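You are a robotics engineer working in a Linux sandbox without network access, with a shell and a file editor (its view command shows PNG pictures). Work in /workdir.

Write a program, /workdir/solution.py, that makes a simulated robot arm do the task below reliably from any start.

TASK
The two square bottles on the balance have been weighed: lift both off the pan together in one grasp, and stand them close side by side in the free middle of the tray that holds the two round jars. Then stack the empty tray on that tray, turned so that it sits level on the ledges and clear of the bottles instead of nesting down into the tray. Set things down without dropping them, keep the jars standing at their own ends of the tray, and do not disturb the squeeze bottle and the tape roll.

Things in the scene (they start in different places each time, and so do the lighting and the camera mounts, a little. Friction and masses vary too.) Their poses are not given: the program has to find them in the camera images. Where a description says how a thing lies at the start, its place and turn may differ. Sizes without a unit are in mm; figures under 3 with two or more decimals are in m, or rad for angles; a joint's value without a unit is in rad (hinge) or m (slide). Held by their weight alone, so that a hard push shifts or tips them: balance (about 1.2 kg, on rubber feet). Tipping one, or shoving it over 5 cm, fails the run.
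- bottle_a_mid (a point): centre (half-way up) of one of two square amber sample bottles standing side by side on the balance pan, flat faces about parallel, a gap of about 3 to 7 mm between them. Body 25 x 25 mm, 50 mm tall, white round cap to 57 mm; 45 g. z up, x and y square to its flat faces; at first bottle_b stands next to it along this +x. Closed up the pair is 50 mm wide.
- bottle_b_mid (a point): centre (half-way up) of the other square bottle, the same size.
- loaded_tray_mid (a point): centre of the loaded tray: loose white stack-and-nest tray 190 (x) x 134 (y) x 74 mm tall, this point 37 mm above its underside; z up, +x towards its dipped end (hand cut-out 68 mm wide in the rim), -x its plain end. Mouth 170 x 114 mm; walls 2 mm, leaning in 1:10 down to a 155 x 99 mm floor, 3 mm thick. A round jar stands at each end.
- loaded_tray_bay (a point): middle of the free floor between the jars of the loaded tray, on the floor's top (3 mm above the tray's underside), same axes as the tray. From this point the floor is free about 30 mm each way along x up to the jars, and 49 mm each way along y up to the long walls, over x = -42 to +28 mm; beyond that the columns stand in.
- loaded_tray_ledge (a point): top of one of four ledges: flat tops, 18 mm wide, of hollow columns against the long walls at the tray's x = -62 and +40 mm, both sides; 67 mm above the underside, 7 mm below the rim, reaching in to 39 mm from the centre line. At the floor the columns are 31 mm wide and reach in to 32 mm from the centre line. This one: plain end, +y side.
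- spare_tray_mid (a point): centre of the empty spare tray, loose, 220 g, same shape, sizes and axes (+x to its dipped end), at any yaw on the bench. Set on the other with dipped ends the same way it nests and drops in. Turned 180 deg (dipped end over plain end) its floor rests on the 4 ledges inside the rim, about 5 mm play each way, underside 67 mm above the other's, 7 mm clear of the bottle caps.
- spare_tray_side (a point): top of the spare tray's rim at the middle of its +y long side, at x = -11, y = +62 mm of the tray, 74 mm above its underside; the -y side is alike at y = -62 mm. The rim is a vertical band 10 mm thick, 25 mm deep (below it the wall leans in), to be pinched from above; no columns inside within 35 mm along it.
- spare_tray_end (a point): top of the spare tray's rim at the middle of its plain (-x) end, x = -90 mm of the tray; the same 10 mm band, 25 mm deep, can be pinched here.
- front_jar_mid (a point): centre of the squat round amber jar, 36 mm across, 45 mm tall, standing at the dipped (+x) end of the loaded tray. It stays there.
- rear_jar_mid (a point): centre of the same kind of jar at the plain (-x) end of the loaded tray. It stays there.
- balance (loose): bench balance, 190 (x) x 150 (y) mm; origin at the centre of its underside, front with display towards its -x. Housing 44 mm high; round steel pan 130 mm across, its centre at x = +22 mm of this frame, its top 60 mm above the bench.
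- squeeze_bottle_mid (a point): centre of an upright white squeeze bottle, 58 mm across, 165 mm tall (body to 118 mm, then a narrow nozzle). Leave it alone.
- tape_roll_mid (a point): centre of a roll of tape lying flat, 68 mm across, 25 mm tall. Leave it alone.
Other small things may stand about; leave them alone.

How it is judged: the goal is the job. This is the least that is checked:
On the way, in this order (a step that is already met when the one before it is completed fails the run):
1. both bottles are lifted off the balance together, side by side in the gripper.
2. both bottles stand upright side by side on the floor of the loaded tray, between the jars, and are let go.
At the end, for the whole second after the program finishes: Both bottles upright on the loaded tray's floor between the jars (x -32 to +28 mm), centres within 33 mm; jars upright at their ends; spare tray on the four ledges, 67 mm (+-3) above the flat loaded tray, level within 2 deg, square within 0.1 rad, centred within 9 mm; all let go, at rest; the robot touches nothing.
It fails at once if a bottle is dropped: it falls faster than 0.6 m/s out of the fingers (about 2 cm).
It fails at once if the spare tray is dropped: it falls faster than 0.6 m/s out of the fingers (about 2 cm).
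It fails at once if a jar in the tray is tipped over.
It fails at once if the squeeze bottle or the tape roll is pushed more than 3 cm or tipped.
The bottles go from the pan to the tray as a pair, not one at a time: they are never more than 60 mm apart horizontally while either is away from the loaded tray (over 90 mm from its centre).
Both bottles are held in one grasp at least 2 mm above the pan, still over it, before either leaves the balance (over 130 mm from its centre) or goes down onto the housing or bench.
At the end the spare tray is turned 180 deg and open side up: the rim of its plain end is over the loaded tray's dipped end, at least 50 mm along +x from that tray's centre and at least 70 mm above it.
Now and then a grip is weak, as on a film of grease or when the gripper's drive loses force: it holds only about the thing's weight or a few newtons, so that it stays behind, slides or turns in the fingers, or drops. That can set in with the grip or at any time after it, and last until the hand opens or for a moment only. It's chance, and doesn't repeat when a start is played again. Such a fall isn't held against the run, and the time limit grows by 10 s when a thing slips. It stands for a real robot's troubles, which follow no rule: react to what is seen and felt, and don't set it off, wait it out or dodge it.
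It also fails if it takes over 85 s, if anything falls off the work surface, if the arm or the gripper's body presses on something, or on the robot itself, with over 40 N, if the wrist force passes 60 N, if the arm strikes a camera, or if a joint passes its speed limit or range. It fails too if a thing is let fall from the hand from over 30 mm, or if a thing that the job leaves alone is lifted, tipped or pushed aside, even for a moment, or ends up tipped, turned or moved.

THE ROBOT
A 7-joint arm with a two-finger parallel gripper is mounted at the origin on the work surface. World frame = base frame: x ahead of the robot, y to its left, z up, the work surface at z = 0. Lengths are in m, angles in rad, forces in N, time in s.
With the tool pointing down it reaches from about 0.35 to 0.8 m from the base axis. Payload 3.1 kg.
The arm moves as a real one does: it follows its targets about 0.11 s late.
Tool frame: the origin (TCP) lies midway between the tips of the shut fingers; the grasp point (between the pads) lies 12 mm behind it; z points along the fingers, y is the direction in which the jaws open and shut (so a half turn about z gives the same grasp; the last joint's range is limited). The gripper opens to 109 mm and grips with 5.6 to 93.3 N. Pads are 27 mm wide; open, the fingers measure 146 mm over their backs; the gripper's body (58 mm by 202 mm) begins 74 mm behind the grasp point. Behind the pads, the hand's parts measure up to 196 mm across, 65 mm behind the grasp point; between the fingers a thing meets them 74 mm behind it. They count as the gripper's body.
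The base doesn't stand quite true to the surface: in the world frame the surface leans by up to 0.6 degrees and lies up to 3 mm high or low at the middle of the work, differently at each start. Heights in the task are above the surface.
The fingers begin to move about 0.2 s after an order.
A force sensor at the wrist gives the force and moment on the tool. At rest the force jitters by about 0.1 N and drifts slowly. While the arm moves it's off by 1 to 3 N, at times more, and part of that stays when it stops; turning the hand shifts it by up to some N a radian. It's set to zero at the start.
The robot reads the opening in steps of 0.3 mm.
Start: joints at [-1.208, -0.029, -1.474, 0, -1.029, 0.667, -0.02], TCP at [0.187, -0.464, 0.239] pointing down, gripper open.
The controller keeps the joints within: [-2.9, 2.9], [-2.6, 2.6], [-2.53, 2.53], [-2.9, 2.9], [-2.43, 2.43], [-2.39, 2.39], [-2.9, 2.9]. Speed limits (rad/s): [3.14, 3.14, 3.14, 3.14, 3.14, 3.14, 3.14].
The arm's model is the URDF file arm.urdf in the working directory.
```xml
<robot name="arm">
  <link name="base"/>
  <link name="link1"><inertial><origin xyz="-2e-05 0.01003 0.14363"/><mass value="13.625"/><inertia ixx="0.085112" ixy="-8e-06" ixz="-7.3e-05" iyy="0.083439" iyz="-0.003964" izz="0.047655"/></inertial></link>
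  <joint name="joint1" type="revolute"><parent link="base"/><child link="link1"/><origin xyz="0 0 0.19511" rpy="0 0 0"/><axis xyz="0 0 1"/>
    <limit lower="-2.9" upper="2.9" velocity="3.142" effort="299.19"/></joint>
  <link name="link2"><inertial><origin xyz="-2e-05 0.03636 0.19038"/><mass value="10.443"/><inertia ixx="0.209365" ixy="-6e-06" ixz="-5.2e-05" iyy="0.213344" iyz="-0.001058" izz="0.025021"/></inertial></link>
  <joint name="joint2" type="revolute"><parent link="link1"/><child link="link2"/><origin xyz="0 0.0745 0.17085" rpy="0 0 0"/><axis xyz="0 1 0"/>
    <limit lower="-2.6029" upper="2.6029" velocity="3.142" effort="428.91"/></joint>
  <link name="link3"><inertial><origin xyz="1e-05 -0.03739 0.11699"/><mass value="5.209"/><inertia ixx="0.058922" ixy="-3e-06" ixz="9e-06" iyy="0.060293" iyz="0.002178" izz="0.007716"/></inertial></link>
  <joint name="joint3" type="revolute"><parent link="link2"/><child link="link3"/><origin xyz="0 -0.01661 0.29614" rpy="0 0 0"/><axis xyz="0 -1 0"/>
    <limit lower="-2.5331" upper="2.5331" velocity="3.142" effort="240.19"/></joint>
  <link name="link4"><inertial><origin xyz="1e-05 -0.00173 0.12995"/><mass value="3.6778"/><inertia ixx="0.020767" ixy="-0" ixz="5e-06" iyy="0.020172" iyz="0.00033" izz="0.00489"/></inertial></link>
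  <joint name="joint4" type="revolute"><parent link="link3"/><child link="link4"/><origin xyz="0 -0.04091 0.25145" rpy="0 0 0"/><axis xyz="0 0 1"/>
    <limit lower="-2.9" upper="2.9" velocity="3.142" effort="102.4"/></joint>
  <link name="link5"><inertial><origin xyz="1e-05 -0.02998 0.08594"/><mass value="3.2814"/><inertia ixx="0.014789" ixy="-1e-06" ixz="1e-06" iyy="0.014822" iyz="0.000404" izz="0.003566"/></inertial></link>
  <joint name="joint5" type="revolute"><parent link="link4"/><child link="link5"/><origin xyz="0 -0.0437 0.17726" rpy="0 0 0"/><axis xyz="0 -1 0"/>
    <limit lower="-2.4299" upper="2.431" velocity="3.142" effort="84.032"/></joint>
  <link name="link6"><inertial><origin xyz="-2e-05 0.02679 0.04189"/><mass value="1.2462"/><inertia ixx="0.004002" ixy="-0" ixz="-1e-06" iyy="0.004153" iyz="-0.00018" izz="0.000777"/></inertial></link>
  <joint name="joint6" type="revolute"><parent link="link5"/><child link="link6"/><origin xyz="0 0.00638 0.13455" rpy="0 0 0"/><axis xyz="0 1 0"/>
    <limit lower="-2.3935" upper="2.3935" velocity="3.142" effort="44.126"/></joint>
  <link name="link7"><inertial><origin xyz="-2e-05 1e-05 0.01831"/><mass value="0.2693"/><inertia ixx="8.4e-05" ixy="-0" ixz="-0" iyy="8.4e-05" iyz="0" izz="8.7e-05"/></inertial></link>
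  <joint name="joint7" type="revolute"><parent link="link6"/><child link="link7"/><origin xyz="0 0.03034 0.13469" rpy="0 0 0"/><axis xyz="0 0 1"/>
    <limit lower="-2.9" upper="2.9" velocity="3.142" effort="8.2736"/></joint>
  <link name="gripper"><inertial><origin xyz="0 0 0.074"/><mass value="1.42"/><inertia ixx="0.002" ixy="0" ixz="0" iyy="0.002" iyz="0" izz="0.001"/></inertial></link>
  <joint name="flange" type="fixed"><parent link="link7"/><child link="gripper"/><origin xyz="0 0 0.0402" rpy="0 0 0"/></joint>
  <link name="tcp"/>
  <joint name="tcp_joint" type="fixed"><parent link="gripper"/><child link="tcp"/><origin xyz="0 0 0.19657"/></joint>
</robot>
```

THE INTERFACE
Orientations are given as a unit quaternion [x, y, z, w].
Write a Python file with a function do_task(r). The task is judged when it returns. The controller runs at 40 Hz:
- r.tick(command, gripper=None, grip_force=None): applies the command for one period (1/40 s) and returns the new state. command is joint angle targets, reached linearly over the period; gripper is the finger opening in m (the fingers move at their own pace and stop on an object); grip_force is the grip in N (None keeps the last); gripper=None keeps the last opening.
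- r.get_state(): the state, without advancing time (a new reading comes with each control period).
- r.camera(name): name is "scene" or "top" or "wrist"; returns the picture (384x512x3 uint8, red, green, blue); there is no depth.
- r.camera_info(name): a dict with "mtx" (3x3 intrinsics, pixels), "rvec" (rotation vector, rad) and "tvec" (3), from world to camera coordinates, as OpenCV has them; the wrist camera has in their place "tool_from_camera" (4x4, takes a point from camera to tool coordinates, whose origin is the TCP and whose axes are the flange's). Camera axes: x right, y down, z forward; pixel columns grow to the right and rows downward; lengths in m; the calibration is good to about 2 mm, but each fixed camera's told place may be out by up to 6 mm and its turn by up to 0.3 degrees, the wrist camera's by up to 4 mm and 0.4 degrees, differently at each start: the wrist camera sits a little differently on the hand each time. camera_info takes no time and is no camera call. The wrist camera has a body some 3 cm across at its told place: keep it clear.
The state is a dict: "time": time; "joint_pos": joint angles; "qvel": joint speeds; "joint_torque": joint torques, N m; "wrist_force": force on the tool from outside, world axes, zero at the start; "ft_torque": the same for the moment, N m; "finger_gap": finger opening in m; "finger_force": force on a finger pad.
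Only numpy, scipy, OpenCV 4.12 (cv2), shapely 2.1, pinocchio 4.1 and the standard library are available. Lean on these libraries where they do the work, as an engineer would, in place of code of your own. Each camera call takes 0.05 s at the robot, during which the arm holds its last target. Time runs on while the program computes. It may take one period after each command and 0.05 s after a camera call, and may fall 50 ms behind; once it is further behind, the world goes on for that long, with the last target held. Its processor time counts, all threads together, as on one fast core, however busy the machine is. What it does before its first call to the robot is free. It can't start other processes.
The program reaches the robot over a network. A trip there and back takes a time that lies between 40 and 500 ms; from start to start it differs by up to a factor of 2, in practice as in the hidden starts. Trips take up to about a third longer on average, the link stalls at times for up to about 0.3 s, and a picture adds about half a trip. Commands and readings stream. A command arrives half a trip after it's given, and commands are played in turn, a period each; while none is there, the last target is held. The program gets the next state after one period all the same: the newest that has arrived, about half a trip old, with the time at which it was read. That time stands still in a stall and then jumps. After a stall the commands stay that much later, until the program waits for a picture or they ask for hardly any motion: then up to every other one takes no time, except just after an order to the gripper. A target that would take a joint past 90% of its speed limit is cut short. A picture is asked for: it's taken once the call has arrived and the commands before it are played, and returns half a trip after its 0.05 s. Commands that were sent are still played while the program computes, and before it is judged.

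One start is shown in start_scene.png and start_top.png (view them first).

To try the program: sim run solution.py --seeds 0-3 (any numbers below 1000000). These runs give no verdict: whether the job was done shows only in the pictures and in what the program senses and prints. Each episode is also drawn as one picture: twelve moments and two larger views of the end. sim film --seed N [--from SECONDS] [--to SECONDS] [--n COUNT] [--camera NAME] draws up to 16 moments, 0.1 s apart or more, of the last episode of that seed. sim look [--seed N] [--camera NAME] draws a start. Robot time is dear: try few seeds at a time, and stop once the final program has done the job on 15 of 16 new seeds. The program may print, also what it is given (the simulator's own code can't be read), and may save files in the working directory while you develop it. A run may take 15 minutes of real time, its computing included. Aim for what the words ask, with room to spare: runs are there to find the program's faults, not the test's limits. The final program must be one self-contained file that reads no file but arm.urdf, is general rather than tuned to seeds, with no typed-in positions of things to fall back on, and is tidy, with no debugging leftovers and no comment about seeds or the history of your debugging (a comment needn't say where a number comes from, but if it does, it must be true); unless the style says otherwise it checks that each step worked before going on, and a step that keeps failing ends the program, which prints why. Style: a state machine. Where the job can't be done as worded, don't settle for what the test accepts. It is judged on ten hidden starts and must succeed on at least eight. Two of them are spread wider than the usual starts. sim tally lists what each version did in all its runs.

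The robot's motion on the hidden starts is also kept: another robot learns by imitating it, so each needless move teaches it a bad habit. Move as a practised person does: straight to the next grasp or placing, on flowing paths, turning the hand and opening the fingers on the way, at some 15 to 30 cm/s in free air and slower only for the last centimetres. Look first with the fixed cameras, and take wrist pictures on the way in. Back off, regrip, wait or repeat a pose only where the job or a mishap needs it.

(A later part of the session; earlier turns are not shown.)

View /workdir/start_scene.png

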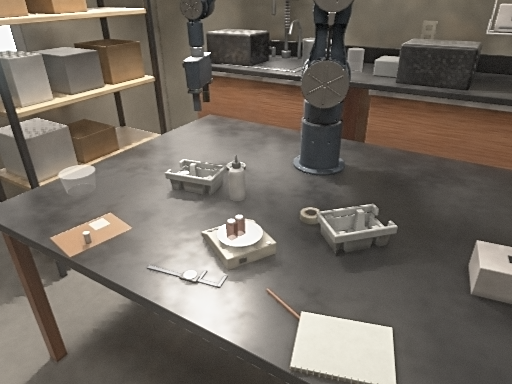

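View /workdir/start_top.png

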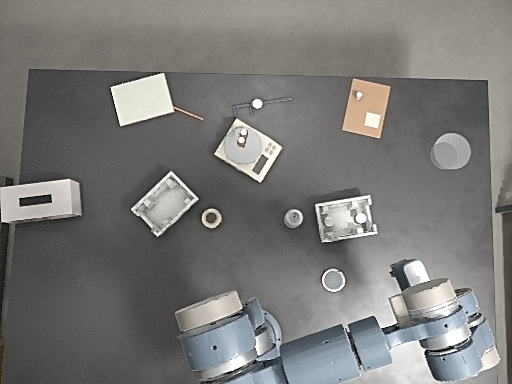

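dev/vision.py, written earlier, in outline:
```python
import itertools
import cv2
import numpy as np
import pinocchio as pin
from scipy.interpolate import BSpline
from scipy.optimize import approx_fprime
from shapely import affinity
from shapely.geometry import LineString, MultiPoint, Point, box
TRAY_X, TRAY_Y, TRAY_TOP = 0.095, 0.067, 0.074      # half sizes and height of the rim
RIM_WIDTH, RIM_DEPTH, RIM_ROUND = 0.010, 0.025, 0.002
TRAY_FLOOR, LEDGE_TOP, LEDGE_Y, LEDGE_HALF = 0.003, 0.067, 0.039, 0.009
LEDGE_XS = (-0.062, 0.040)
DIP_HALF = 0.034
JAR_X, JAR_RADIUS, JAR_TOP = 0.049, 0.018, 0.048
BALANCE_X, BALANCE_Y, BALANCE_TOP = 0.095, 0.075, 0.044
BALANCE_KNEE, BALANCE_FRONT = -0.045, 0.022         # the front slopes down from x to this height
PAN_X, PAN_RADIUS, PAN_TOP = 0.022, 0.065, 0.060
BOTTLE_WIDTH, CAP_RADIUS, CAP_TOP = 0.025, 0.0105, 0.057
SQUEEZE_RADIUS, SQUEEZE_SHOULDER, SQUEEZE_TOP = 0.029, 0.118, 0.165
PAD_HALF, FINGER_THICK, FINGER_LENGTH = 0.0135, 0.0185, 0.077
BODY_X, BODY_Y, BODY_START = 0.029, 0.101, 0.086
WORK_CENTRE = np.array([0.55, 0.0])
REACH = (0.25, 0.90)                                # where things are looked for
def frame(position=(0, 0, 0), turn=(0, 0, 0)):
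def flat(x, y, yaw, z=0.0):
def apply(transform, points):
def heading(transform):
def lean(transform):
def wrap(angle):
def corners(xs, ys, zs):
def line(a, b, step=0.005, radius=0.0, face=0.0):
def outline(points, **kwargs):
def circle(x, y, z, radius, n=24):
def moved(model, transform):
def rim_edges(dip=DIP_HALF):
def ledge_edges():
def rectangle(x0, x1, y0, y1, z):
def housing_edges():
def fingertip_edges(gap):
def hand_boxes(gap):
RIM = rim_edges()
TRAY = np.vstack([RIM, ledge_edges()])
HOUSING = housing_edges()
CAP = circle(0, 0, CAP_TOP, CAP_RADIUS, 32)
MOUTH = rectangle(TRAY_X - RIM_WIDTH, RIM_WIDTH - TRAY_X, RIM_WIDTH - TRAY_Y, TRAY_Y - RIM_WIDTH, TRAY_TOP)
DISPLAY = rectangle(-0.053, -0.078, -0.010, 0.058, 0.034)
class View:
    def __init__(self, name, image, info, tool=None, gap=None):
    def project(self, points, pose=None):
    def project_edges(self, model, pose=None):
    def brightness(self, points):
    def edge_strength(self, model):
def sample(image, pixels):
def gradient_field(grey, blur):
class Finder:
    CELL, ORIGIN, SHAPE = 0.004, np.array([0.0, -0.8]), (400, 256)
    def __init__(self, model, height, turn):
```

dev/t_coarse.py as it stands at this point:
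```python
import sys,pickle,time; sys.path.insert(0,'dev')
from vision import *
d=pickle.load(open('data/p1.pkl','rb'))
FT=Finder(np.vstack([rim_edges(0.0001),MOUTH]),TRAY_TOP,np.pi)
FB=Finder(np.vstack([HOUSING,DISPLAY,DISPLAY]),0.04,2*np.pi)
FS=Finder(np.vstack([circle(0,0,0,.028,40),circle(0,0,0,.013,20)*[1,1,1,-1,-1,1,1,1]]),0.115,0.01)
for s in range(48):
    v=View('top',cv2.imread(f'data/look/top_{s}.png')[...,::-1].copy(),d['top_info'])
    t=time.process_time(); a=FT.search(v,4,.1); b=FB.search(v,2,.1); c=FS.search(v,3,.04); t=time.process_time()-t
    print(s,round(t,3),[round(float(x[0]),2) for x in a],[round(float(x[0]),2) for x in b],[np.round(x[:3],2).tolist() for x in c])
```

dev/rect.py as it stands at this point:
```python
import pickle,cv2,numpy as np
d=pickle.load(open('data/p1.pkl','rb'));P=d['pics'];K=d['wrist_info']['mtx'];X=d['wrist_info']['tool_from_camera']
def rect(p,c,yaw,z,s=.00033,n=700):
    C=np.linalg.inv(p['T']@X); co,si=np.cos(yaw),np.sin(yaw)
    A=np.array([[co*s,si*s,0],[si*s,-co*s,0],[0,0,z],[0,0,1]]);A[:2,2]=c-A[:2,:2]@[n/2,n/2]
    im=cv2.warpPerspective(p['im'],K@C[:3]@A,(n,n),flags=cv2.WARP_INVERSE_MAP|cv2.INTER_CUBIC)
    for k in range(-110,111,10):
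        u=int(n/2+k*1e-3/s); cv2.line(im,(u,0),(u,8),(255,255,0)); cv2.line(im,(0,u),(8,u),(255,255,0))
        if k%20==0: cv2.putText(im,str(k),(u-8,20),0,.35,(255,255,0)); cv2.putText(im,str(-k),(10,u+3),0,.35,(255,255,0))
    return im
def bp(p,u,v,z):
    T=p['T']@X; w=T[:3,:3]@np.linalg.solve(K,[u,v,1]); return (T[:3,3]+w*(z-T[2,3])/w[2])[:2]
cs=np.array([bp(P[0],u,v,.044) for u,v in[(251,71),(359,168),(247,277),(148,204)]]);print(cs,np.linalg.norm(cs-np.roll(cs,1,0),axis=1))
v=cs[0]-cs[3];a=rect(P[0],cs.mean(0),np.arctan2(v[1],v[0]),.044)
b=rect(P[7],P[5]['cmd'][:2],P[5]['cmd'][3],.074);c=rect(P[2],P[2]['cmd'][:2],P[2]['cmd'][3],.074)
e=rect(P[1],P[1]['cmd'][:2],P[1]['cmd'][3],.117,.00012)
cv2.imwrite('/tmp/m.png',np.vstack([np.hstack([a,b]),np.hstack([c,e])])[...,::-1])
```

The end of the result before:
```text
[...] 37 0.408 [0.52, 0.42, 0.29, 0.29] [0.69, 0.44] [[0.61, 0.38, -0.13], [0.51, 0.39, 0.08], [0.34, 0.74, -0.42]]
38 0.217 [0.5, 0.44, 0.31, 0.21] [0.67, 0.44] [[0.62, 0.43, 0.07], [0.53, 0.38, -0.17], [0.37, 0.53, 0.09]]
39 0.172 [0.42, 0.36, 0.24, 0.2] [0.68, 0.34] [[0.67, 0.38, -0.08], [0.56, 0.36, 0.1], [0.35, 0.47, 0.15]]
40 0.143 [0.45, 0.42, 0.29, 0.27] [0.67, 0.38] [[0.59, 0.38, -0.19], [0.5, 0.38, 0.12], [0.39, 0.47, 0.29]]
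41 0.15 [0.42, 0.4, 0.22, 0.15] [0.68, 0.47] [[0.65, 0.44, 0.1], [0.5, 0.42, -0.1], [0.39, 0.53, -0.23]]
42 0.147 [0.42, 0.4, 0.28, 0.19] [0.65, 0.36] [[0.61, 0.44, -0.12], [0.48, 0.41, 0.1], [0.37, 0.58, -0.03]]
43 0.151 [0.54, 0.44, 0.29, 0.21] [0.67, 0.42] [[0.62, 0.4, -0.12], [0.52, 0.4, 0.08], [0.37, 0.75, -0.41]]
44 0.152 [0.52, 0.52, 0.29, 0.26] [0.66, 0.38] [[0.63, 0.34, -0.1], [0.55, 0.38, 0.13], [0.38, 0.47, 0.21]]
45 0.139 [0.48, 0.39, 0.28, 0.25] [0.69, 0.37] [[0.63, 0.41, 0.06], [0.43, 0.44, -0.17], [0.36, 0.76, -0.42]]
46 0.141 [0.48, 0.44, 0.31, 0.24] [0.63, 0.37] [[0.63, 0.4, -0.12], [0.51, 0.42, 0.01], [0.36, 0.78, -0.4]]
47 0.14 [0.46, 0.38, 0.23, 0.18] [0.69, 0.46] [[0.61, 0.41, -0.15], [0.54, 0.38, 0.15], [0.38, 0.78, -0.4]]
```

```bash
cd /workdir; cat >> dev/vision.py <<'E'


class World:
    """Gaussian estimate of the things' places, the bench plane and the cameras' mounting errors."""

    def __init__(self):
        self.mean, self.cov, self.slots = np.zeros(0), np.zeros((0, 0)), {}
        self.start("bench", np.zeros(3), [0.002, 0.006, 0.006])
        self.start("wrist", np.zeros(6), [0.002] * 3 + [0.0035] * 3)
        for name in ("top", "scene"):
            self.start(name, np.zeros(6), [0.0035] * 3 + [0.003] * 3)

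    def start(self, name, mean, sigma):
        """(Re)start the estimate of one thing, forgetting what was known of it."""
        if name not in self.slots:
            self.slots[name] = len(self.mean) + np.arange(len(mean))
            self.mean, self.cov = np.pad(self.mean, (0, len(mean))), np.pad(self.cov, (0, len(mean)))
        slot = self.slots[name]
        self.mean[slot] = mean
        self.cov[slot, :] = self.cov[:, slot] = 0
        self.cov[slot, slot] = np.square(sigma)

    def __getitem__(self, name):
        return self.mean[self.slots[name]]

    def bench(self, mean=None):
        z, roll, pitch = (self.mean if mean is None else mean)[self.slots["bench"]]
        return frame((*WORK_CENTRE, z), (roll, pitch, 0)) @ frame((*-WORK_CENTRE, 0))

    def pose(self, name, mean=None):
        """Pose of a standing thing. Its estimate is x, y, yaw, height, roll, pitch on the bench."""
        x, y, yaw, z, roll, pitch = (self.mean if mean is None else mean)[self.slots[name]]
        return self.bench(mean) @ flat(x, y, yaw, z) @ frame(turn=(roll, pitch, 0))

    def stand(self, name, x, y, yaw, z=0.0, spread=0.015, loose=0.0):
        """Start the estimate of a standing thing; `loose` is the doubt about its height."""
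        self.start(name, [x, y, yaw, z, 0, 0], [spread, spread, 0.1, loose + 2e-4] + [10 * loose + 1e-4] * 2)

    def camera(self, view, mean=None):
        error = (self.mean if mean is None else mean)[self.slots[view.name]]
        return view.told @ frame(error[:3], error[3:])

    def fit(self, view, names, edges, hidden=(), search=0, reaches=(5, 3, 2, 2), need=0.4):
        """Match a model to a picture and update the estimate if the share `need` of it is found.

        `edges(mean)` gives the model in the world, `names` the things it depends on, `hidden`
        point sets whose hulls cover it, and `search` how many pixels it may be off."""
        used = np.concatenate([self.slots[n] for n in (view.name, "bench", *names)])
        view.pose = self.camera(view)
        keep = visible(view, edges(self.mean), hidden)
        if keep.sum() < 12:
            return 0.0
        mean = self.mean.copy()

        def predict(values):
            trial = mean.copy()
            trial[used] = values
            return view.project_edges(edges(trial)[keep], self.camera(view, trial))

        pixels, normals = predict(mean[used])
        jacobian = approx_fprime(mean[used], lambda v: (predict(v)[0] * normals).sum(axis=1), 1e-6)
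        lead = normals @ best_shift(view, pixels, normals, search) if search else np.zeros(len(pixels))
        prior = np.linalg.inv(self.cov[np.ix_(used, used)])
        change = np.zeros(len(used))
        for reach in reaches:
            offset, found = find_edges(view.grey, pixels + normals * lead[:, None], normals, reach)
            miss, error = lead + offset + jacobian @ change, offset
            for _ in range(4):
                weight = found / (1 + (error / (0.25 * reach)) ** 2) ** 2 / PIXEL_NOISE ** 2
                information = jacobian.T * weight @ jacobian
                change = np.linalg.solve(prior + information, jacobian.T @ (weight * miss))
                error = miss - jacobian @ change
            pixels, normals = predict(self.mean[used] + change)
            lead = np.zeros(len(pixels))
        share = np.mean(found & (np.abs(error) < 0.8))
        self.dbg = (pixels, normals, error, found)
        if share >= need:
            gain = self.cov[:, used] @ prior
            self.mean = self.mean + gain @ change
            self.cov = self.cov - gain @ (self.cov[np.ix_(used, used)] - np.linalg.inv(prior + information)) @ gain.T
            view.pose = self.camera(view)
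        return share

    def fit_thing(self, view, name, model, **kwargs):
        return self.fit(view, [name], lambda mean: moved(model, self.pose(name, mean)), **kwargs)

    def fit_bottles(self, view, **kwargs):
        return self.fit(view, BOTTLES, lambda mean: np.vstack([moved(CAP, self.pose(n, mean)) for n in BOTTLES]),
                        **kwargs)

    def fit_fingers(self, view):
        tips = moved(fingertip_edges(view.gap), view.tool)
        return self.fit(view, [], lambda mean: tips, reaches=(9, 4, 2), need=0.35)


PIXEL_NOISE = 1.0
BOTTLES = ("bottle_a", "bottle_b")


def visible(view, model, hidden):
    """Which edge points are in the picture, uncovered, and without a face showing beside them."""
    pixels, normals = view.project_edges(model)
    mask = np.zeros(view.grey.shape, np.uint8)
    mask[3:-3, 3:-3] = 255
    for points in hidden:
        cv2.fillConvexPoly(mask, cv2.convexHull(view.project(points)[0].round().astype(np.int32)), 0)
    keep = sample(mask, pixels) == 255
    if view.tool is not None:
        foot = view.project(model[:, :3] - np.outer(model[:, 7], [0, 0, 1]))[0]
        keep &= ((foot - view.project(model[:, :3])[0]) * normals).sum(axis=1) < 1.5
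    return keep


def best_shift(view, pixels, normals, search):
    """The shift of the whole model, in pixels, that lays it best on the picture's edges."""
    field = gradient_field(view.grey, 1.2)
    steps = np.arange(-search, search + 1, max(1, search // 12))
    shifts = np.array(list(itertools.product(steps, steps)))
    return shifts[np.einsum("snk,nk->s", sample(field, shifts[:, None] + pixels), normals).argmin()]


def find_edges(grey, pixels, normals, reach):
    """Offset along each normal to the best bright-to-dark step, and whether there is one."""
    steps = np.arange(-reach - 1, reach + 1.1, 0.5)
    along = np.c_[-normals[:, 1], normals[:, 0]]
    probes = pixels[:, None] + steps[:, None] * normals[:, None]
    profile = sum(sample(grey, probes + k * along[:, None]) for k in (-1, 0, 1)) / 3
    fall = (profile[:, :-4] + profile[:, 1:-3] - profile[:, 3:-1] - profile[:, 4:]) / 3
    steps = steps[2:-2]
    peak = (fall * np.exp(-0.5 * (steps / reach) ** 2)).argmax(axis=1).clip(1, len(steps) - 2)
    before, at, after = (fall[np.arange(len(peak)), peak + k] for k in (-1, 0, 1))
    found = (at > 5) & (at >= before) & (at >= after)
    return steps[peak] + found * 0.25 * (after - before) / np.maximum(2 * at - before - after, 1e-3), found


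def patch(xs, ys, z):
    return corners(xs, ys, [z])


def dip_evidence(view, pose, hidden=()):
    """Positive if the tray's dipped end is at +x of `pose`, negative if it is at the other end."""
    ledges = np.vstack([patch(x + np.array([-0.004, 0, 0.004]), (-0.05, -0.045, 0.045, 0.05), LEDGE_TOP)
                        for x in LEDGE_XS])
    end = patch((-0.092, -0.09), np.linspace(-0.025, 0.025, 9), TRAY_TOP)
    end_edge = line((-TRAY_X, 0.028, TRAY_TOP), (-TRAY_X, -0.028, TRAY_TOP))
    poses = pose, pose @ flat(0, 0, np.pi)
    a, b = (np.array([view.brightness(apply(p, ledges)).mean() / 30, view.brightness(apply(p, end)).mean() / 60,
                      view.edge_strength(moved(end_edge, p)).mean(),
                      2 * view.edge_strength(moved(TRAY[len(RIM):], p)).mean()]) for p in poses)
    return a - b


def jar_evidence(view, pose):
    """How clearly a round lid shows at each end of a tray."""
    lid = circle(0, 0, JAR_TOP, JAR_RADIUS - 0.001)
    shifts = corners(np.arange(-0.006, 0.007, 0.003), np.arange(-0.009, 0.010, 0.003), [0])
    scores = []
    for x in (JAR_X, -JAR_X):
        lids = np.vstack([lid + [*shift + (x, 0, 0), 0, 0, 0, 0, 0] for shift in shifts])
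        scores.append(view.edge_strength(moved(lids, pose)).reshape(len(shifts), -1).mean(axis=1).max())
    return np.mean(scores)


def find_caps(view, base, radius):
    """The best pair of bottle caps within `radius` of the frame `base`, on which the bottles stand."""
    cell = 0.001
    axis = np.arange(-radius, radius + cell / 2, cell)
    places = np.dstack([*np.meshgrid(axis, axis), np.full((len(axis),) * 2, CAP_TOP)])
    plan = sample(view.image, view.project(apply(base, places))[0]).astype(np.float32)
    r = np.hypot(*np.mgrid[-18:19, -18:19]) * cell
    disc, ring = (r < CAP_RADIUS - 0.002) * 1.0, ((r > CAP_RADIUS + 0.001) & (r < CAP_RADIUS + 0.005)) * 1.0
    amber = (plan[..., 0] - plan[..., 1] - 4).clip(0, 25)
    score = (cv2.filter2D(plan[..., 2], -1, disc / disc.sum() - ring / ring.sum())
             + cv2.filter2D(amber, -1, 4 * (ring / ring.sum() - disc / disc.sum())))
    peaks = np.argwhere(score == cv2.dilate(score, np.ones((9, 9))))
    peaks = sorted(map(tuple, peaks), key=lambda p: -score[p])[:12]
    pairs = [(min(score[a], score[b]), places[a][:2], places[b][:2]) for a, b in itertools.combinations(peaks, 2)
             if 0.022 < np.linalg.norm(places[a] - places[b]) < 0.038]
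    return max(pairs, key=lambda pair: pair[0], default=(0.0, None, None))
E
cat > dev/t_coarse.py <<'E'
import sys,pickle,time; sys.path.insert(0,'dev')
from vision import *
np.set_printoptions(precision=2,suppress=True,linewidth=200)
d=pickle.load(open('data/p1.pkl','rb'))
FT=Finder(np.vstack([rim_edges(0.0001),MOUTH]),TRAY_TOP,np.pi)
FB=Finder(np.vstack([HOUSING,DISPLAY,DISPLAY]),0.04,2*np.pi)
FS=Finder(np.vstack([circle(0,0,0,.028,40),circle(0,0,0,.013,20)*[1,1,1,-1,-1,1,1,1]]),0.115,0.01)
def crop(v,T,z,w=.11,h=.08,s=.0016):
    g=np.dstack([*np.meshgrid(np.arange(-w,w,s),np.arange(-h,h,s))]);g=np.dstack([g,np.full(g.shape[:2],z)])
    return sample(v.image,v.project(apply(T,g))[0])
tiles=[]
for s in range(48):
    v=View('top',cv2.imread(f'data/look/top_{s}.png')[...,::-1].copy(),d['top_info'])
    a=FT.search(v,2,.1); b=FB.search(v,1,.1); c=FS.search(v,1,.04)[0]
    W=World();o=[];t=time.process_time()
    for k,x in enumerate(a):
        W.stand(k,*x[1:]); sh=W.fit_thing(v,k,RIM,reaches=(2,2,1.5)); T=W.pose(k); e=dip_evidence(v,T)
        if e.sum()<0: T=T@flat(0,0,np.pi); e=-e
        o.append((jar_evidence(v,T),sh,e,T))
    o.sort(key=lambda x:-x[0])
    W.stand('bal',*b[0][1:]); sh=W.fit_thing(v,'bal',HOUSING,reaches=(2,2,1.5)); B=W.pose('bal')@flat(PAN_X,0,0,PAN_TOP)
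    sc,p,q=find_caps(v,B,.065)
    print(s,round(time.process_time()-t,3),*[f'{x[0]:.2f} {x[1]:.2f} {x[2]}' for x in o],f'bal {sh:.2f} caps {sc:.0f} {np.linalg.norm(p-q)*1e3:.0f} {np.linalg.norm(p+q)*500:.0f}',apply(np.linalg.inv(o[0][3]),[c[1],c[2],0])[:2]*1e3, np.array([np.hypot(*x[:2,3]) for x in(o[0][3],o[1][3],B)]))
    u=q-p
    tiles.append(np.hstack([crop(v,o[0][3],.07),crop(v,o[1][3],.07),crop(v,B@flat(*(p+q)/2,np.arctan2(u[1],u[0])),CAP_TOP,.04,.04,.0008)]))
cv2.imwrite('/tmp/m.png',np.vstack([np.hstack(tiles[i:i+4]) for i in range(0,48,4)])[...,::-1])
E
python dev/t_coarse.py
```

View /tmp/m.png

```text
0 0.05 0.74 0.87 [2.23 2.39 1.08 1.48] 0.23 0.87 [ 2.19 -0.12  0.02  1.54] bal 0.99 caps 126 29 22 [-174.11  396.33] [0.68 0.58 0.65]
1 0.047 0.75 0.87 [1.6  1.64 0.86 1.08] 0.24 0.79 [ 2.   -0.25 -0.05  1.62] bal 0.97 caps 147 28 16 [233.   329.84] [0.61 0.66 0.6 ]
2 0.041 0.80 0.71 [2.88 2.85 1.13 1.51] 0.14 0.69 [ 1.72 -1.29 -0.35  1.55] bal 0.96 caps 159 29 12 [  -3.29 -434.61] [0.65 0.58 0.65]
3 0.039 0.80 0.98 [ 2.45 -0.18 -0.01  1.75] 0.15 0.96 [2.58 2.59 1.24 1.86] bal 0.96 caps 79 30 12 [377.71 136.56] [0.66 0.51 0.69]
4 0.042 0.77 0.67 [1.8  2.16 1.08 1.41] 0.35 0.87 [1.75 2.66 1.1  1.48] bal 0.89 caps 139 31 17 [-143.32 -217.86] [0.66 0.58 0.55]
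5 0.044 0.76 0.96 [2.57 1.61 0.56 1.56] 0.29 0.81 [ 3.61 -0.24 -0.19  1.53] bal 0.88 caps 135 29 19 [-113.68  219.52] [0.62 0.55 0.57]
6 0.033 0.74 0.83 [1.34 1.63 0.4  1.25] 0.21 0.65 [3.11 2.73 1.11 1.96] bal 0.85 caps 103 31 11 [ -92.73 -178.33] [0.53 0.5  0.67]
7 0.053 0.77 0.84 [2.74 1.31 0.3  1.64] 0.20 0.96 [ 3.43 -0.06 -0.04  1.87] bal 0.97 caps 103 29 17 [  83.58 -181.64] [0.58 0.61 0.65]
8 0.038 0.69 0.82 [1.87 1.7  1.02 1.54] 0.21 0.83 [1.53 3.09 1.32 1.44] bal 0.97 caps 77 30 13 [-228.4   -52.24] [0.59 0.63 0.62]
9 0.043 0.77 0.94 [ 2.3  -0.68 -0.03  1.36] 0.23 0.92 [2.34 0.1  0.   1.58] bal 0.94 caps 133 28 19 [129.55 130.98] [0.54 0.63 0.46]
10 0.032 0.78 0.98 [2.46 0.32 0.05 1.52] 0.21 0.96 [2.19 0.02 0.03 1.43] bal 0.88 caps 101 30 13 [108.75 385.8 ] [0.62 0.55 0.55]
11 0.038 0.77 0.87 [ 2.25 -0.65 -0.05  1.49] 0.20 0.76 [1.07 1.59 1.01 1.  ] bal 0.84 caps 122 29 9 [563.32  61.72] [0.65 0.64 0.59]
12 0.033 0.78 0.82 [2.61 0.23 0.03 1.61] 0.24 0.75 [-1.96  2.58  0.8  -0.4 ] bal 0.91 caps 111 30 12 [  83.1  -250.81] [0.65 0.59 0.53]
13 0.042 0.73 0.79 [ 3.3   0.02 -0.05  1.84] 0.29 0.97 [2.38 2.35 1.05 1.76] bal 0.98 caps 92 27 13 [ 451.69 -150.6 ] [0.64 0.64 0.69]
14 0.041 0.75 0.96 [ 3.8   0.27 -0.03  2.  ] 0.25 0.94 [2.15 3.61 1.32 1.27] bal 1.00 caps 123 31 15 [160.94 -58.94] [0.55 0.69 0.63]
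15 0.038 0.76 0.71 [2.05 1.34 1.03 1.64] 0.28 0.56 [1.84 1.66 1.11 1.42] bal 0.99 caps 76 27 23 [-148.42 -137.56] [0.57 0.64 0.61]
16 0.033 0.77 0.93 [ 2.4  -0.07  0.01  1.4 ] 0.24 0.99 [2.12 2.39 0.61 1.27] bal 0.91 caps 103 27 22 [ 37.28 179.8 ] [0.54 0.47 0.62]
17 0.046 0.77 0.55 [2.14 2.74 1.08 1.35] 0.24 0.93 [2.16 2.31 1.05 1.51] bal 0.91 caps 134 30 21 [ -58.78 -231.27] [0.64 0.63 0.55]
18 0.045 0.77 0.79 [2.   2.46 1.08 1.33] 0.24 0.88 [2.   1.8  0.6  1.33] bal 0.96 caps 109 29 22 [-240.95 -137.21] [0.6  0.68 0.56]
19 0.028 0.78 0.92 [2.63 3.1  1.21 1.31] 0.25 0.85 [2.36 2.2  1.16 1.76] bal 0.69 caps 108 30 17 [-93.29 457.02] [0.63 0.47 0.61]
20 0.039 0.72 0.92 [2.69 0.61 0.01 1.47] 0.23 0.77 [ 2.48 -0.32 -0.04  1.33] bal 0.96 caps 105 27 14 [192.23 131.43] [0.63 0.57 0.69]
21 0.027 0.75 0.92 [ 3.04  0.32 -0.02  1.72] 0.17 0.88 [2.91 0.24 0.09 1.88] bal 1.00 caps 100 28 13 [ 20.81 293.39] [0.58 0.6  0.7 ]
22 0.044 0.74 0.96 [ 3.78  0.09 -0.02  2.  ] 0.20 0.95 [2.33 0.91 0.15 1.33] bal 0.75 caps 132 28 13 [180.14 121.84] [0.52 0.63 0.68]
23 0.047 0.77 0.98 [ 3.18 -0.35 -0.06  1.88] 0.25 0.84 [2.73 1.84 1.16 1.81] bal 0.99 caps 102 29 12 [249.4  382.38] [0.55 0.56 0.7 ]
24 0.031 0.76 0.79 [2.75 1.97 1.08 1.45] 0.27 0.98 [ 2.74  0.37 -0.01  1.8 ] bal 0.97 caps 101 28 23 [  70.02 -414.44] [0.54 0.51 0.54]
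25 0.032 0.80 0.85 [ 2.45 -0.58 -0.07  1.7 ] 0.21 0.70 [2.5  2.31 1.22 1.44] bal 0.88 caps 50 31 15 [276.69  53.78] [0.46 0.56 0.66]
26 0.038 0.74 0.70 [2.29 2.6  1.12 1.75] 0.21 0.93 [1.91 1.48 0.81 1.26] bal 0.96 caps 130 28 19 [-157.99   12.83] [0.54 0.54 0.59]
27 0.03 0.78 0.97 [2.12 2.49 1.05 1.55] 0.16 0.86 [ 3.75 -0.01 -0.05  1.91] bal 1.00 caps 94 27 11 [-174.89 -117.51] [0.57 0.64 0.62]
28 0.042 0.75 0.79 [2.84 2.22 1.13 1.62] 0.27 0.90 [2.56 2.48 0.92 1.72] bal 0.93 caps 109 28 16 [ -79.74 -223.16] [0.64 0.68 0.6 ]
29 0.035 0.77 0.85 [ 3.44  0.15 -0.05  1.72] 0.20 0.74 [2.16 3.4  1.3  1.85] bal 0.96 caps 94 29 16 [211.2    7.78] [0.52 0.59 0.53]
30 0.04 0.77 0.87 [2.75 1.13 0.08 1.68] 0.27 0.66 [2.03 2.54 0.92 1.24] bal 0.88 caps 111 30 14 [-47.44 264.48] [0.49 0.59 0.62]
31 0.036 0.77 0.60 [2.5  3.33 1.21 1.61] 0.23 0.94 [ 2.29 -0.34 -0.01  1.49] bal 0.88 caps 90 28 17 [ -54.9 -272.4] [0.58 0.54 0.66]
32 0.034 0.75 0.86 [2.07 0.57 0.05 1.6 ] 0.25 0.96 [2.91 2.21 1.1  1.74] bal 0.84 caps 121 28 16 [ 221.87 -423.65] [0.65 0.6  0.71]
33 0.038 0.77 0.92 [ 3.74  0.49 -0.    1.99] 0.29 0.69 [2.46 3.26 1.34 1.77] bal 0.72 caps 141 28 11 [-157.95 -129.  ] [0.49 0.64 0.52]
34 0.037 0.80 0.76 [1.95 2.42 1.13 1.17] 0.15 0.90 [ 2.19 -0.55 -0.1   1.85] bal 0.85 caps 125 27 21 [  2.37 138.87] [0.52 0.56 0.55]
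35 0.039 0.71 0.92 [2.45 0.26 0.01 1.81] 0.25 0.93 [2.24 0.76 0.04 1.51] bal 0.73 caps 101 30 19 [203.77  30.43] [0.49 0.49 0.55]
36 0.045 0.75 0.94 [ 3.62  0.39 -0.02  2.  ] 0.27 0.91 [2.7  0.36 0.03 1.47] bal 0.56 caps 120 29 21 [  51.06 -173.92] [0.51 0.57 0.72]
37 0.032 0.75 0.78 [2.44 2.47 1.06 1.54] 0.28 0.69 [1.81 0.46 0.06 1.33] bal 0.98 caps 157 30 13 [-243.42 -399.35] [0.58 0.55 0.68]
38 0.037 0.79 0.93 [3.49 0.3  0.04 1.54] 0.20 0.71 [1.72 2.67 1.16 1.2 ] bal 0.99 caps 114 29 16 [396.41 210.41] [0.63 0.52 0.64]
39 0.038 0.74 0.65 [2.95 2.5  1.07 1.69] 0.28 0.59 [ 2.75 -0.67  0.92  1.32] bal 0.70 caps 103 30 21 [-244.25 -102.81] [0.65 0.61 0.6 ]
40 0.027 0.79 0.86 [2.89 3.09 1.28 1.93] 0.18 0.84 [2.4  2.82 1.11 1.86] bal 0.95 caps 116 29 15 [ -65.25 -212.89] [0.5  0.6  0.55]
41 0.04 0.77 0.88 [2.49 0.82 0.23 1.71] 0.24 0.88 [2.1  3.54 1.36 1.42] bal 0.98 caps 95 27 17 [  -3.13 -203.76] [0.66 0.63 0.67]
42 0.031 0.74 0.81 [1.98 2.45 1.   1.55] 0.25 0.86 [2.5  1.72 0.98 1.53] bal 0.96 caps 123 27 16 [-287.68 -316.18] [0.67 0.63 0.69]
43 0.042 0.77 0.62 [ 2.33  0.21 -0.    1.29] 0.23 0.71 [1.84 2.24 0.91 1.38] bal 0.64 caps 137 32 17 [ 190.67 -156.15] [0.64 0.51 0.61]
44 0.037 0.67 0.81 [ 3.16 -1.27 -0.37  1.75] 0.18 0.96 [2.   0.41 0.03 1.5 ] bal 1.00 caps 57 30 18 [ 130.5  -127.09] [0.52 0.62 0.63]
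45 0.055 0.75 0.93 [2.58 3.46 1.25 1.66] 0.25 0.88 [ 2.62  0.03 -0.01  1.51] bal 0.84 caps 103 29 13 [-213.28 -144.85] [0.65 0.62 0.7 ]
46 0.043 0.78 1.00 [1.75 2.81 1.17 1.47] 0.29 0.95 [ 1.82 -0.03  0.13  0.99] bal 0.97 caps 112 28 22 [-274.43   90.21] [0.52 0.65 0.66]
47 0.032 0.77 0.73 [3.24 2.65 0.65 1.69] 0.23 0.88 [2.96 2.75 1.21 1.92] bal 0.89 caps 85 30 17 [ -39.1  -256.93] [0.65 0.61 0.54]
```

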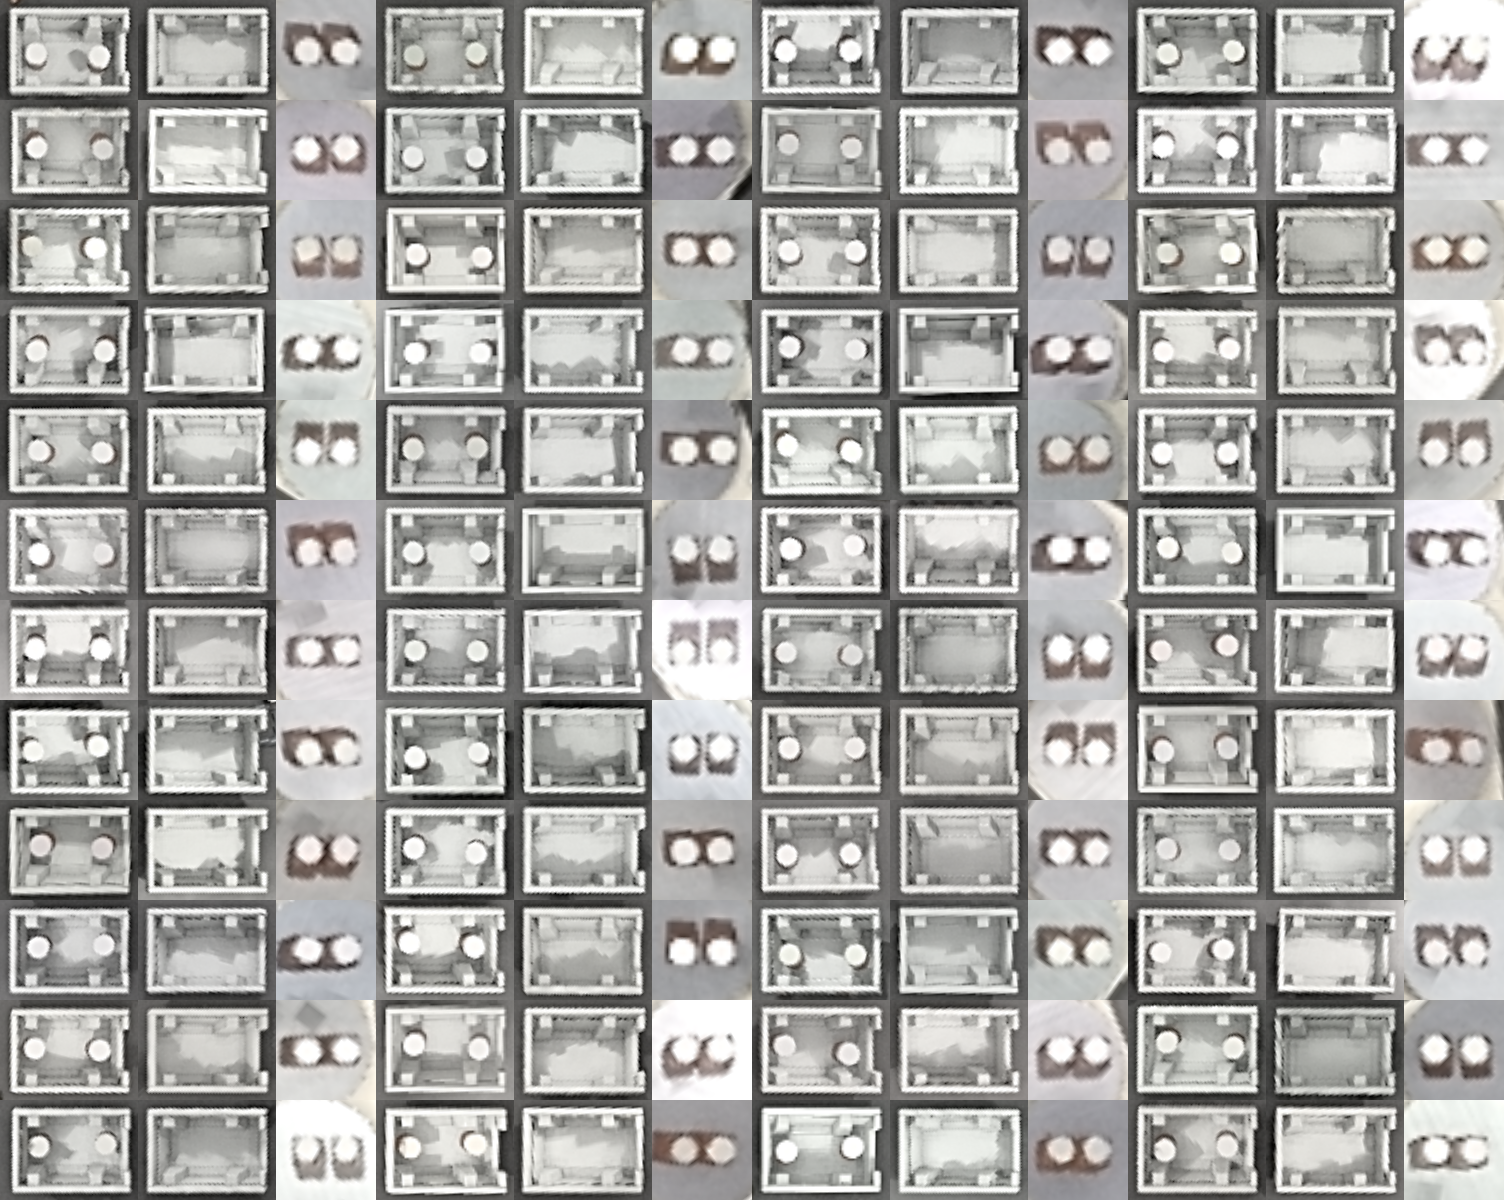

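```bash
cd /workdir; cat > dev/t_wrist.py <<'E'
import sys,pickle,time; sys.path.insert(0,'dev')
from vision import *
np.set_printoptions(precision=2,suppress=True,linewidth=200)
d=pickle.load(open('data/p1.pkl','rb'))
FT=Finder(np.vstack([rim_edges(0.0001),MOUTH]),TRAY_TOP,np.pi)
FB=Finder(np.vstack([HOUSING,DISPLAY,DISPLAY]),0.04,2*np.pi)
v=View('top',d['top'],d['top_info']);W=World()
a=FT.search(v,2,.1); b=FB.search(v,1,.1)
for x in a:
    n='loaded' if x[2]>0 else 'spare'
    e=dip_evidence(v,flat(*x[1:]));W.stand(n,x[1],x[2],x[3]+np.pi*(e[0]+e[3]<0)); W.fit_thing(v,n,TRAY,reaches=(2,2,1.5))
W.stand('bal',*b[0][1:]); W.fit_thing(v,'bal',HOUSING,reaches=(2,2,1.5)); B=W.pose('bal')@flat(PAN_X,0,0,PAN_TOP)
sc,p,q=find_caps(v,B,.065)
for n,p in zip(BOTTLES,(p,q)): W.stand(n,*apply(B,[*p,0])[:2],0,PAN_TOP)
def draw(im):
    p,n,e,f=W.dbg
    for a,b,c,g in zip(p,n,e,f):
        cv2.circle(im,tuple((a*2+.5).round().astype(int).tolist()),1,(0,200,0) if g and abs(c)<.8 else (255,0,0),-1)
T=[]
for p in d['pics']:
    v=View('wrist',p['im'],d['wrist_info'],p['T'],p['st']['finger_gap']); im=cv2.resize(p['im'],None,fx=2,fy=2)
    hid=[apply(v.tool,b) for b in hand_boxes(v.gap)];t=time.process_time()
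    s=[W.fit_fingers(v)];fe=W.dbg[2];draw(im)
    n={'bo':'bal','sp':'spare'}.get(p['tag'][:2],'loaded')
    s+=[W.fit_thing(v,n,HOUSING if n=='bal' else TRAY,hidden=hid,search=20)];draw(im)
    if n=='bal': s+=[W.fit_bottles(v,hidden=hid,search=16)];draw(im)
    else: print('   dip',dip_evidence(v,W.pose(n)))
    print(p['tag'],round(time.process_time()-t,3),np.array(s),W[n][:3]*1e3,'bench',W['bench']*1e3,'wrist',W['wrist']*1e3,np.median(fe[:10]).round(2),np.median(fe[10:]).round(2))
    for h in hid: cv2.polylines(im,[cv2.convexHull((v.project(h)[0]*2).astype(np.int32))],True,(255,255,0))
    T.append(im[100:650,80:830])
cv2.imwrite('/tmp/m.png',np.vstack([np.hstack([T[i],T[j]]) for i,j in((1,2),(3,4),(6,7))])[...,::-1])
E
python dev/t_wrist.py
```

View /tmp/m.png

```text
bot22 0.052 [0.   0.96 0.84] [ 553.01 -300.77 5469.49] bench [ 1.92 -3.01 -3.29] wrist [-0.5  -0.77  0.7   0.07  0.28 -1.35] -1.0 -0.5
bot16 0.043 [0.   0.75 0.69] [ 551.77 -301.15 5469.71] bench [ 2.17 -1.97 -2.33] wrist [-0.59 -1.07  0.9  -3.43  1.87 -0.94] -1.5 -1.5
   dip [2.03 1.01 0.76 1.01]
sp20c 0.03 [0.4  0.85] [ 571.42  -79.49 2452.59] bench [ 3.06 -0.23 -3.7 ] wrist [-1.7  -0.21  0.82 -3.12  0.97 -0.82] 0.25 0.03
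   dip [2.18 1.98 0.43 1.09]
sp15+ 0.036 [0.   0.66] [ 571.44  -79.33 2450.7 ] bench [ 3.33  1.04 -4.91] wrist [-1.69 -0.24  1.04 -3.34  1.03 -0.4 ] 0.75 -0.5
   dip [1.81 2.5  0.51 0.8 ]
sp15- 0.028 [0.   0.77] [ 571.39  -79.37 2450.49] bench [ 3.38  1.53 -4.54] wrist [-1.8  -0.21  1.16 -3.17  1.35  0.23] 0.5 0.75
   dip [2.15 0.63 0.77 1.16]
ld20 0.03 [0.   0.81] [ 638.95  233.85 2051.89] bench [ 3.36  1.81 -4.97] wrist [-2.71 -0.12  1.23 -2.71  1.21  0.05] -1.22 0.78
   dip [0.3  2.25 0.68 0.51]
ld13 0.023 [0.05 0.36] [ 638.95  233.85 2051.89] bench [ 3.36  1.81 -4.97] wrist [-2.71 -0.12  1.23 -2.71  1.21  0.05] -0.53 -0.74
   dip [1.87 1.4  0.7  0.57]
show 0.028 [0.   0.34] [ 638.95  233.85 2051.89] bench [ 3.36  1.81 -4.97] wrist [-2.71 -0.12  1.23 -2.71  1.21  0.05] 0.0 0.25
```

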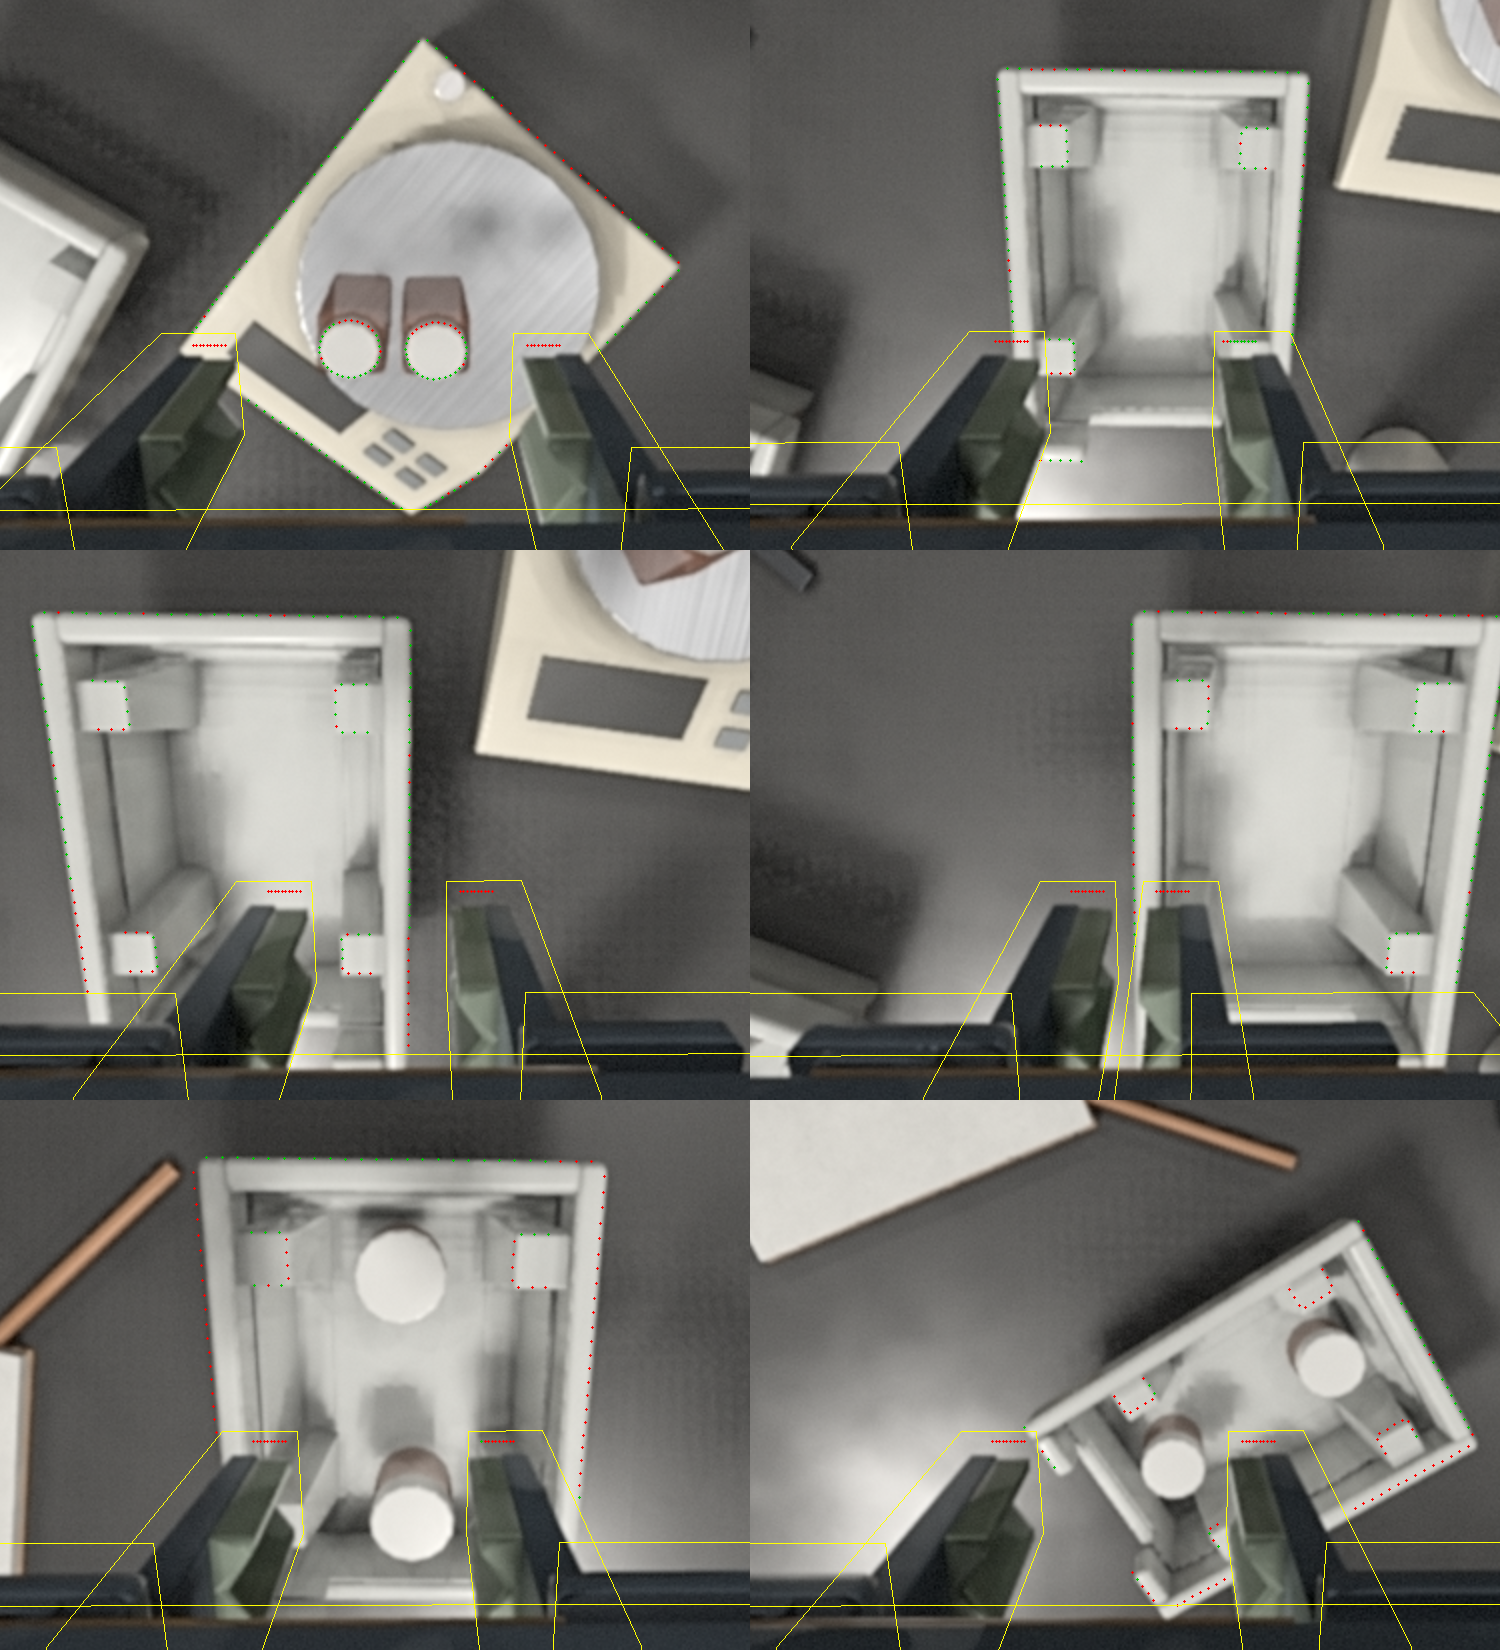

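```bash
cd /workdir; cat > dev/probe2.py <<'E'
import sys; sys.path.insert(0,'/workdir/dev')
import pickle,os
from vision import *
m=pin.buildModelFromUrdf("arm.urdf"); D=m.createData(); F=m.getFrameId("tcp")
def fk(q):
    pin.framesForwardKinematics(m,D,q); return D.oMf[F].homogeneous.copy()
def ik(p,q):
    q=q.copy(); A=np.array([0,0,-.698,0,1,0,0.]); G=flat(p[0],p[1],p[3],p[2])@frame(turn=(np.pi,0,0))@frame(turn=(p[4],p[5],0))
    for i in range(20):
        T=fk(q); e=np.r_[p[:3]-T[:3,3],pin.log3(G[:3,:3]@T[:3,:3].T)]
        if np.abs(e).max()<1e-6: break
        J=pin.computeFrameJacobian(m,D,q,F,pin.LOCAL_WORLD_ALIGNED)
        q+=np.linalg.solve(np.vstack([J,A]),np.r_[e,-A@q])
    return q
FT=Finder(np.vstack([rim_edges(0.0001),MOUTH]),TRAY_TOP,np.pi)
def do_task(r):
    s=r.get_state(); q=np.array(s["joint_pos"]); T=fk(q)
    cur=np.r_[T[:3,3],heading(T),0,0]
    d={"pics":[],"log":[]}; name=f"/workdir/data/p2_{len([f for f in os.listdir('/workdir/data') if f.startswith('p2_')])}.pkl"
    for c in("top","scene","wrist"): d[c+"_info"]=r.camera_info(c)
    d["top"]=r.camera("top"); d["scene"]=r.camera("scene")
    v=View('top',d['top'],d['top_info']); a=min(FT.search(v,2,.1),key=lambda x:jar_evidence(v,flat(*x[1:])))
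    e=dip_evidence(v,flat(*a[1:])); W=World(); W.stand('s',a[1],a[2],a[3]+np.pi*(e[0]+e[3]<0)); W.fit_thing(v,'s',TRAY,reaches=(2,2,1.5)); d['tray']=W['s'].copy()
    c=W['s'][:2]; y0=np.pi+np.arctan2(c[1],c[0]); y0=y0+(wrap(2*(W['s'][2]-y0))/2)
    def go(p,g=None):
        nonlocal cur,q
        p=np.array(p); n=int(40*max(0.6,np.linalg.norm(p[:3]-cur[:3])/0.22,abs(p[3:]-cur[3:]).max()/1.1))
        for k in range(1,n+9):
            u=min(1,k/n); u=u**3*(10-15*u+6*u*u); q=ik(cur+(p-cur)*u,q); st=r.tick(q,gripper=g); d["log"].append((q.copy(),st))
        cur=p
    def snap():
        s0=r.get_state(); im=r.camera("wrist"); st=r.get_state(); d["pics"].append(dict(im=im,st=st,s0=s0,T=fk(st["joint_pos"]),cmd=cur.copy())); pickle.dump(d,open(name,"wb"))
    sg=1 if y0>np.pi+np.arctan2(c[1],c[0]) else -1
    for dx,dy,z,dyaw,ro,pi_,g in [(0,0,.24,sg*np.pi/2,0,0,.08),(0,0,.15,sg*np.pi/2,0,0,.05),(0,0,.2,0,0,0,.03),(0,0,.12,0,0,0,.05),(0,.07,.14,0,0,0,.026),(0,-.09,.14,0,0,0,.026),(0,0,.17,0,0,.3,.05),(0,0,.17,0,.3,0,.05),(0,0,.17,0,-.3,0,.05),(0,0,.15,-sg*np.pi/2,0,0,.07),(.04,0,.15,-sg*np.pi*.7,0,0,.05),(0,0,.13,0,0,0,0.0)]:
        y=y0+dyaw; go([*apply(flat(*c,y),[dx,dy,0])[:2],z,y,ro,pi_],g); snap()
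    go([*c,.014,y0,0,0]); f0=r.get_state()['wrist_force'][2]; d['touch']=len(d['log'])
    for k in range(120):
        cur[2]-=.006/40; q=ik(cur,q); st=r.tick(q); d["log"].append((q.copy(),st))
        if st['wrist_force'][2]-f0>5: break
    for k in range(16): st=r.tick(q); d["log"].append((q.copy(),st))
    print([(round(fk(a)[2,3]*1e3,2),round(fk(s['joint_pos'])[2,3]*1e3,2),round(s['wrist_force'][2]-f0,1)) for a,s in d['log'][-30:]])
    pickle.dump(d,open(name,"wb"))
E
sim run dev/probe2.py --seeds 3 | sed 's/np.float64//g'
```

```text
seed 3: ran (23.27 s, 0.55 s of it while the program computed)
  peaks (forces smoothed over 0.04 s; joint_speed as a share of its limit): {'wrist_N': 15.0, 'joint_speed': 0.75}
  printed:
    [((1.4), (2.45), (0.1)), ((1.25), (2.29), (-0.1)), ((1.1), (2.14), (0.0)), ((0.95), (1.99), (0.0)), ((0.8), (1.84), (-0.2)), ((0.65), (1.69), (0.0)), ((0.5), (1.54), (-0.2)), ((0.35), (1.39), (-0.3)), ((0.2), (1.24), (0.0)), ((0.05), (1.09), (0.2)), ((-0.1), (0.94), (0.2)), ((-0.25), (0.86), (4.8)), ((-0.4), (0.9), (1.9)), ((-0.55), (0.85), (6.6)), ((-0.55), (0.85), (6.2)), ((-0.55), (0.83), (9.0)), ((-0.55), (0.83), (9.7)), ((-0.55), (0.81), (11.8)), ((-0.55), (0.81), (12.6)), ((-0.55), (0.8), (14.0)), ((-0.55), (0.8), (14.5)), ((-0.55), (0.8), (14.8)), ((-0.55), (0.79), (14.9)), ((-0.55), (0.79), (14.8)), ((-0.55), (0.79), (14.9)), ((-0.55), (0.8), (14.8)), ((-0.55), (0.79), (14.9)), ((-0.55), (0.79), (14.8)), ((-0.55), (0.79), (14.7)), ((-0.55), (0.8), (14.8))]
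seed 3 drawn, picture: /workdir/pics/film_4_3.png
1 run
```

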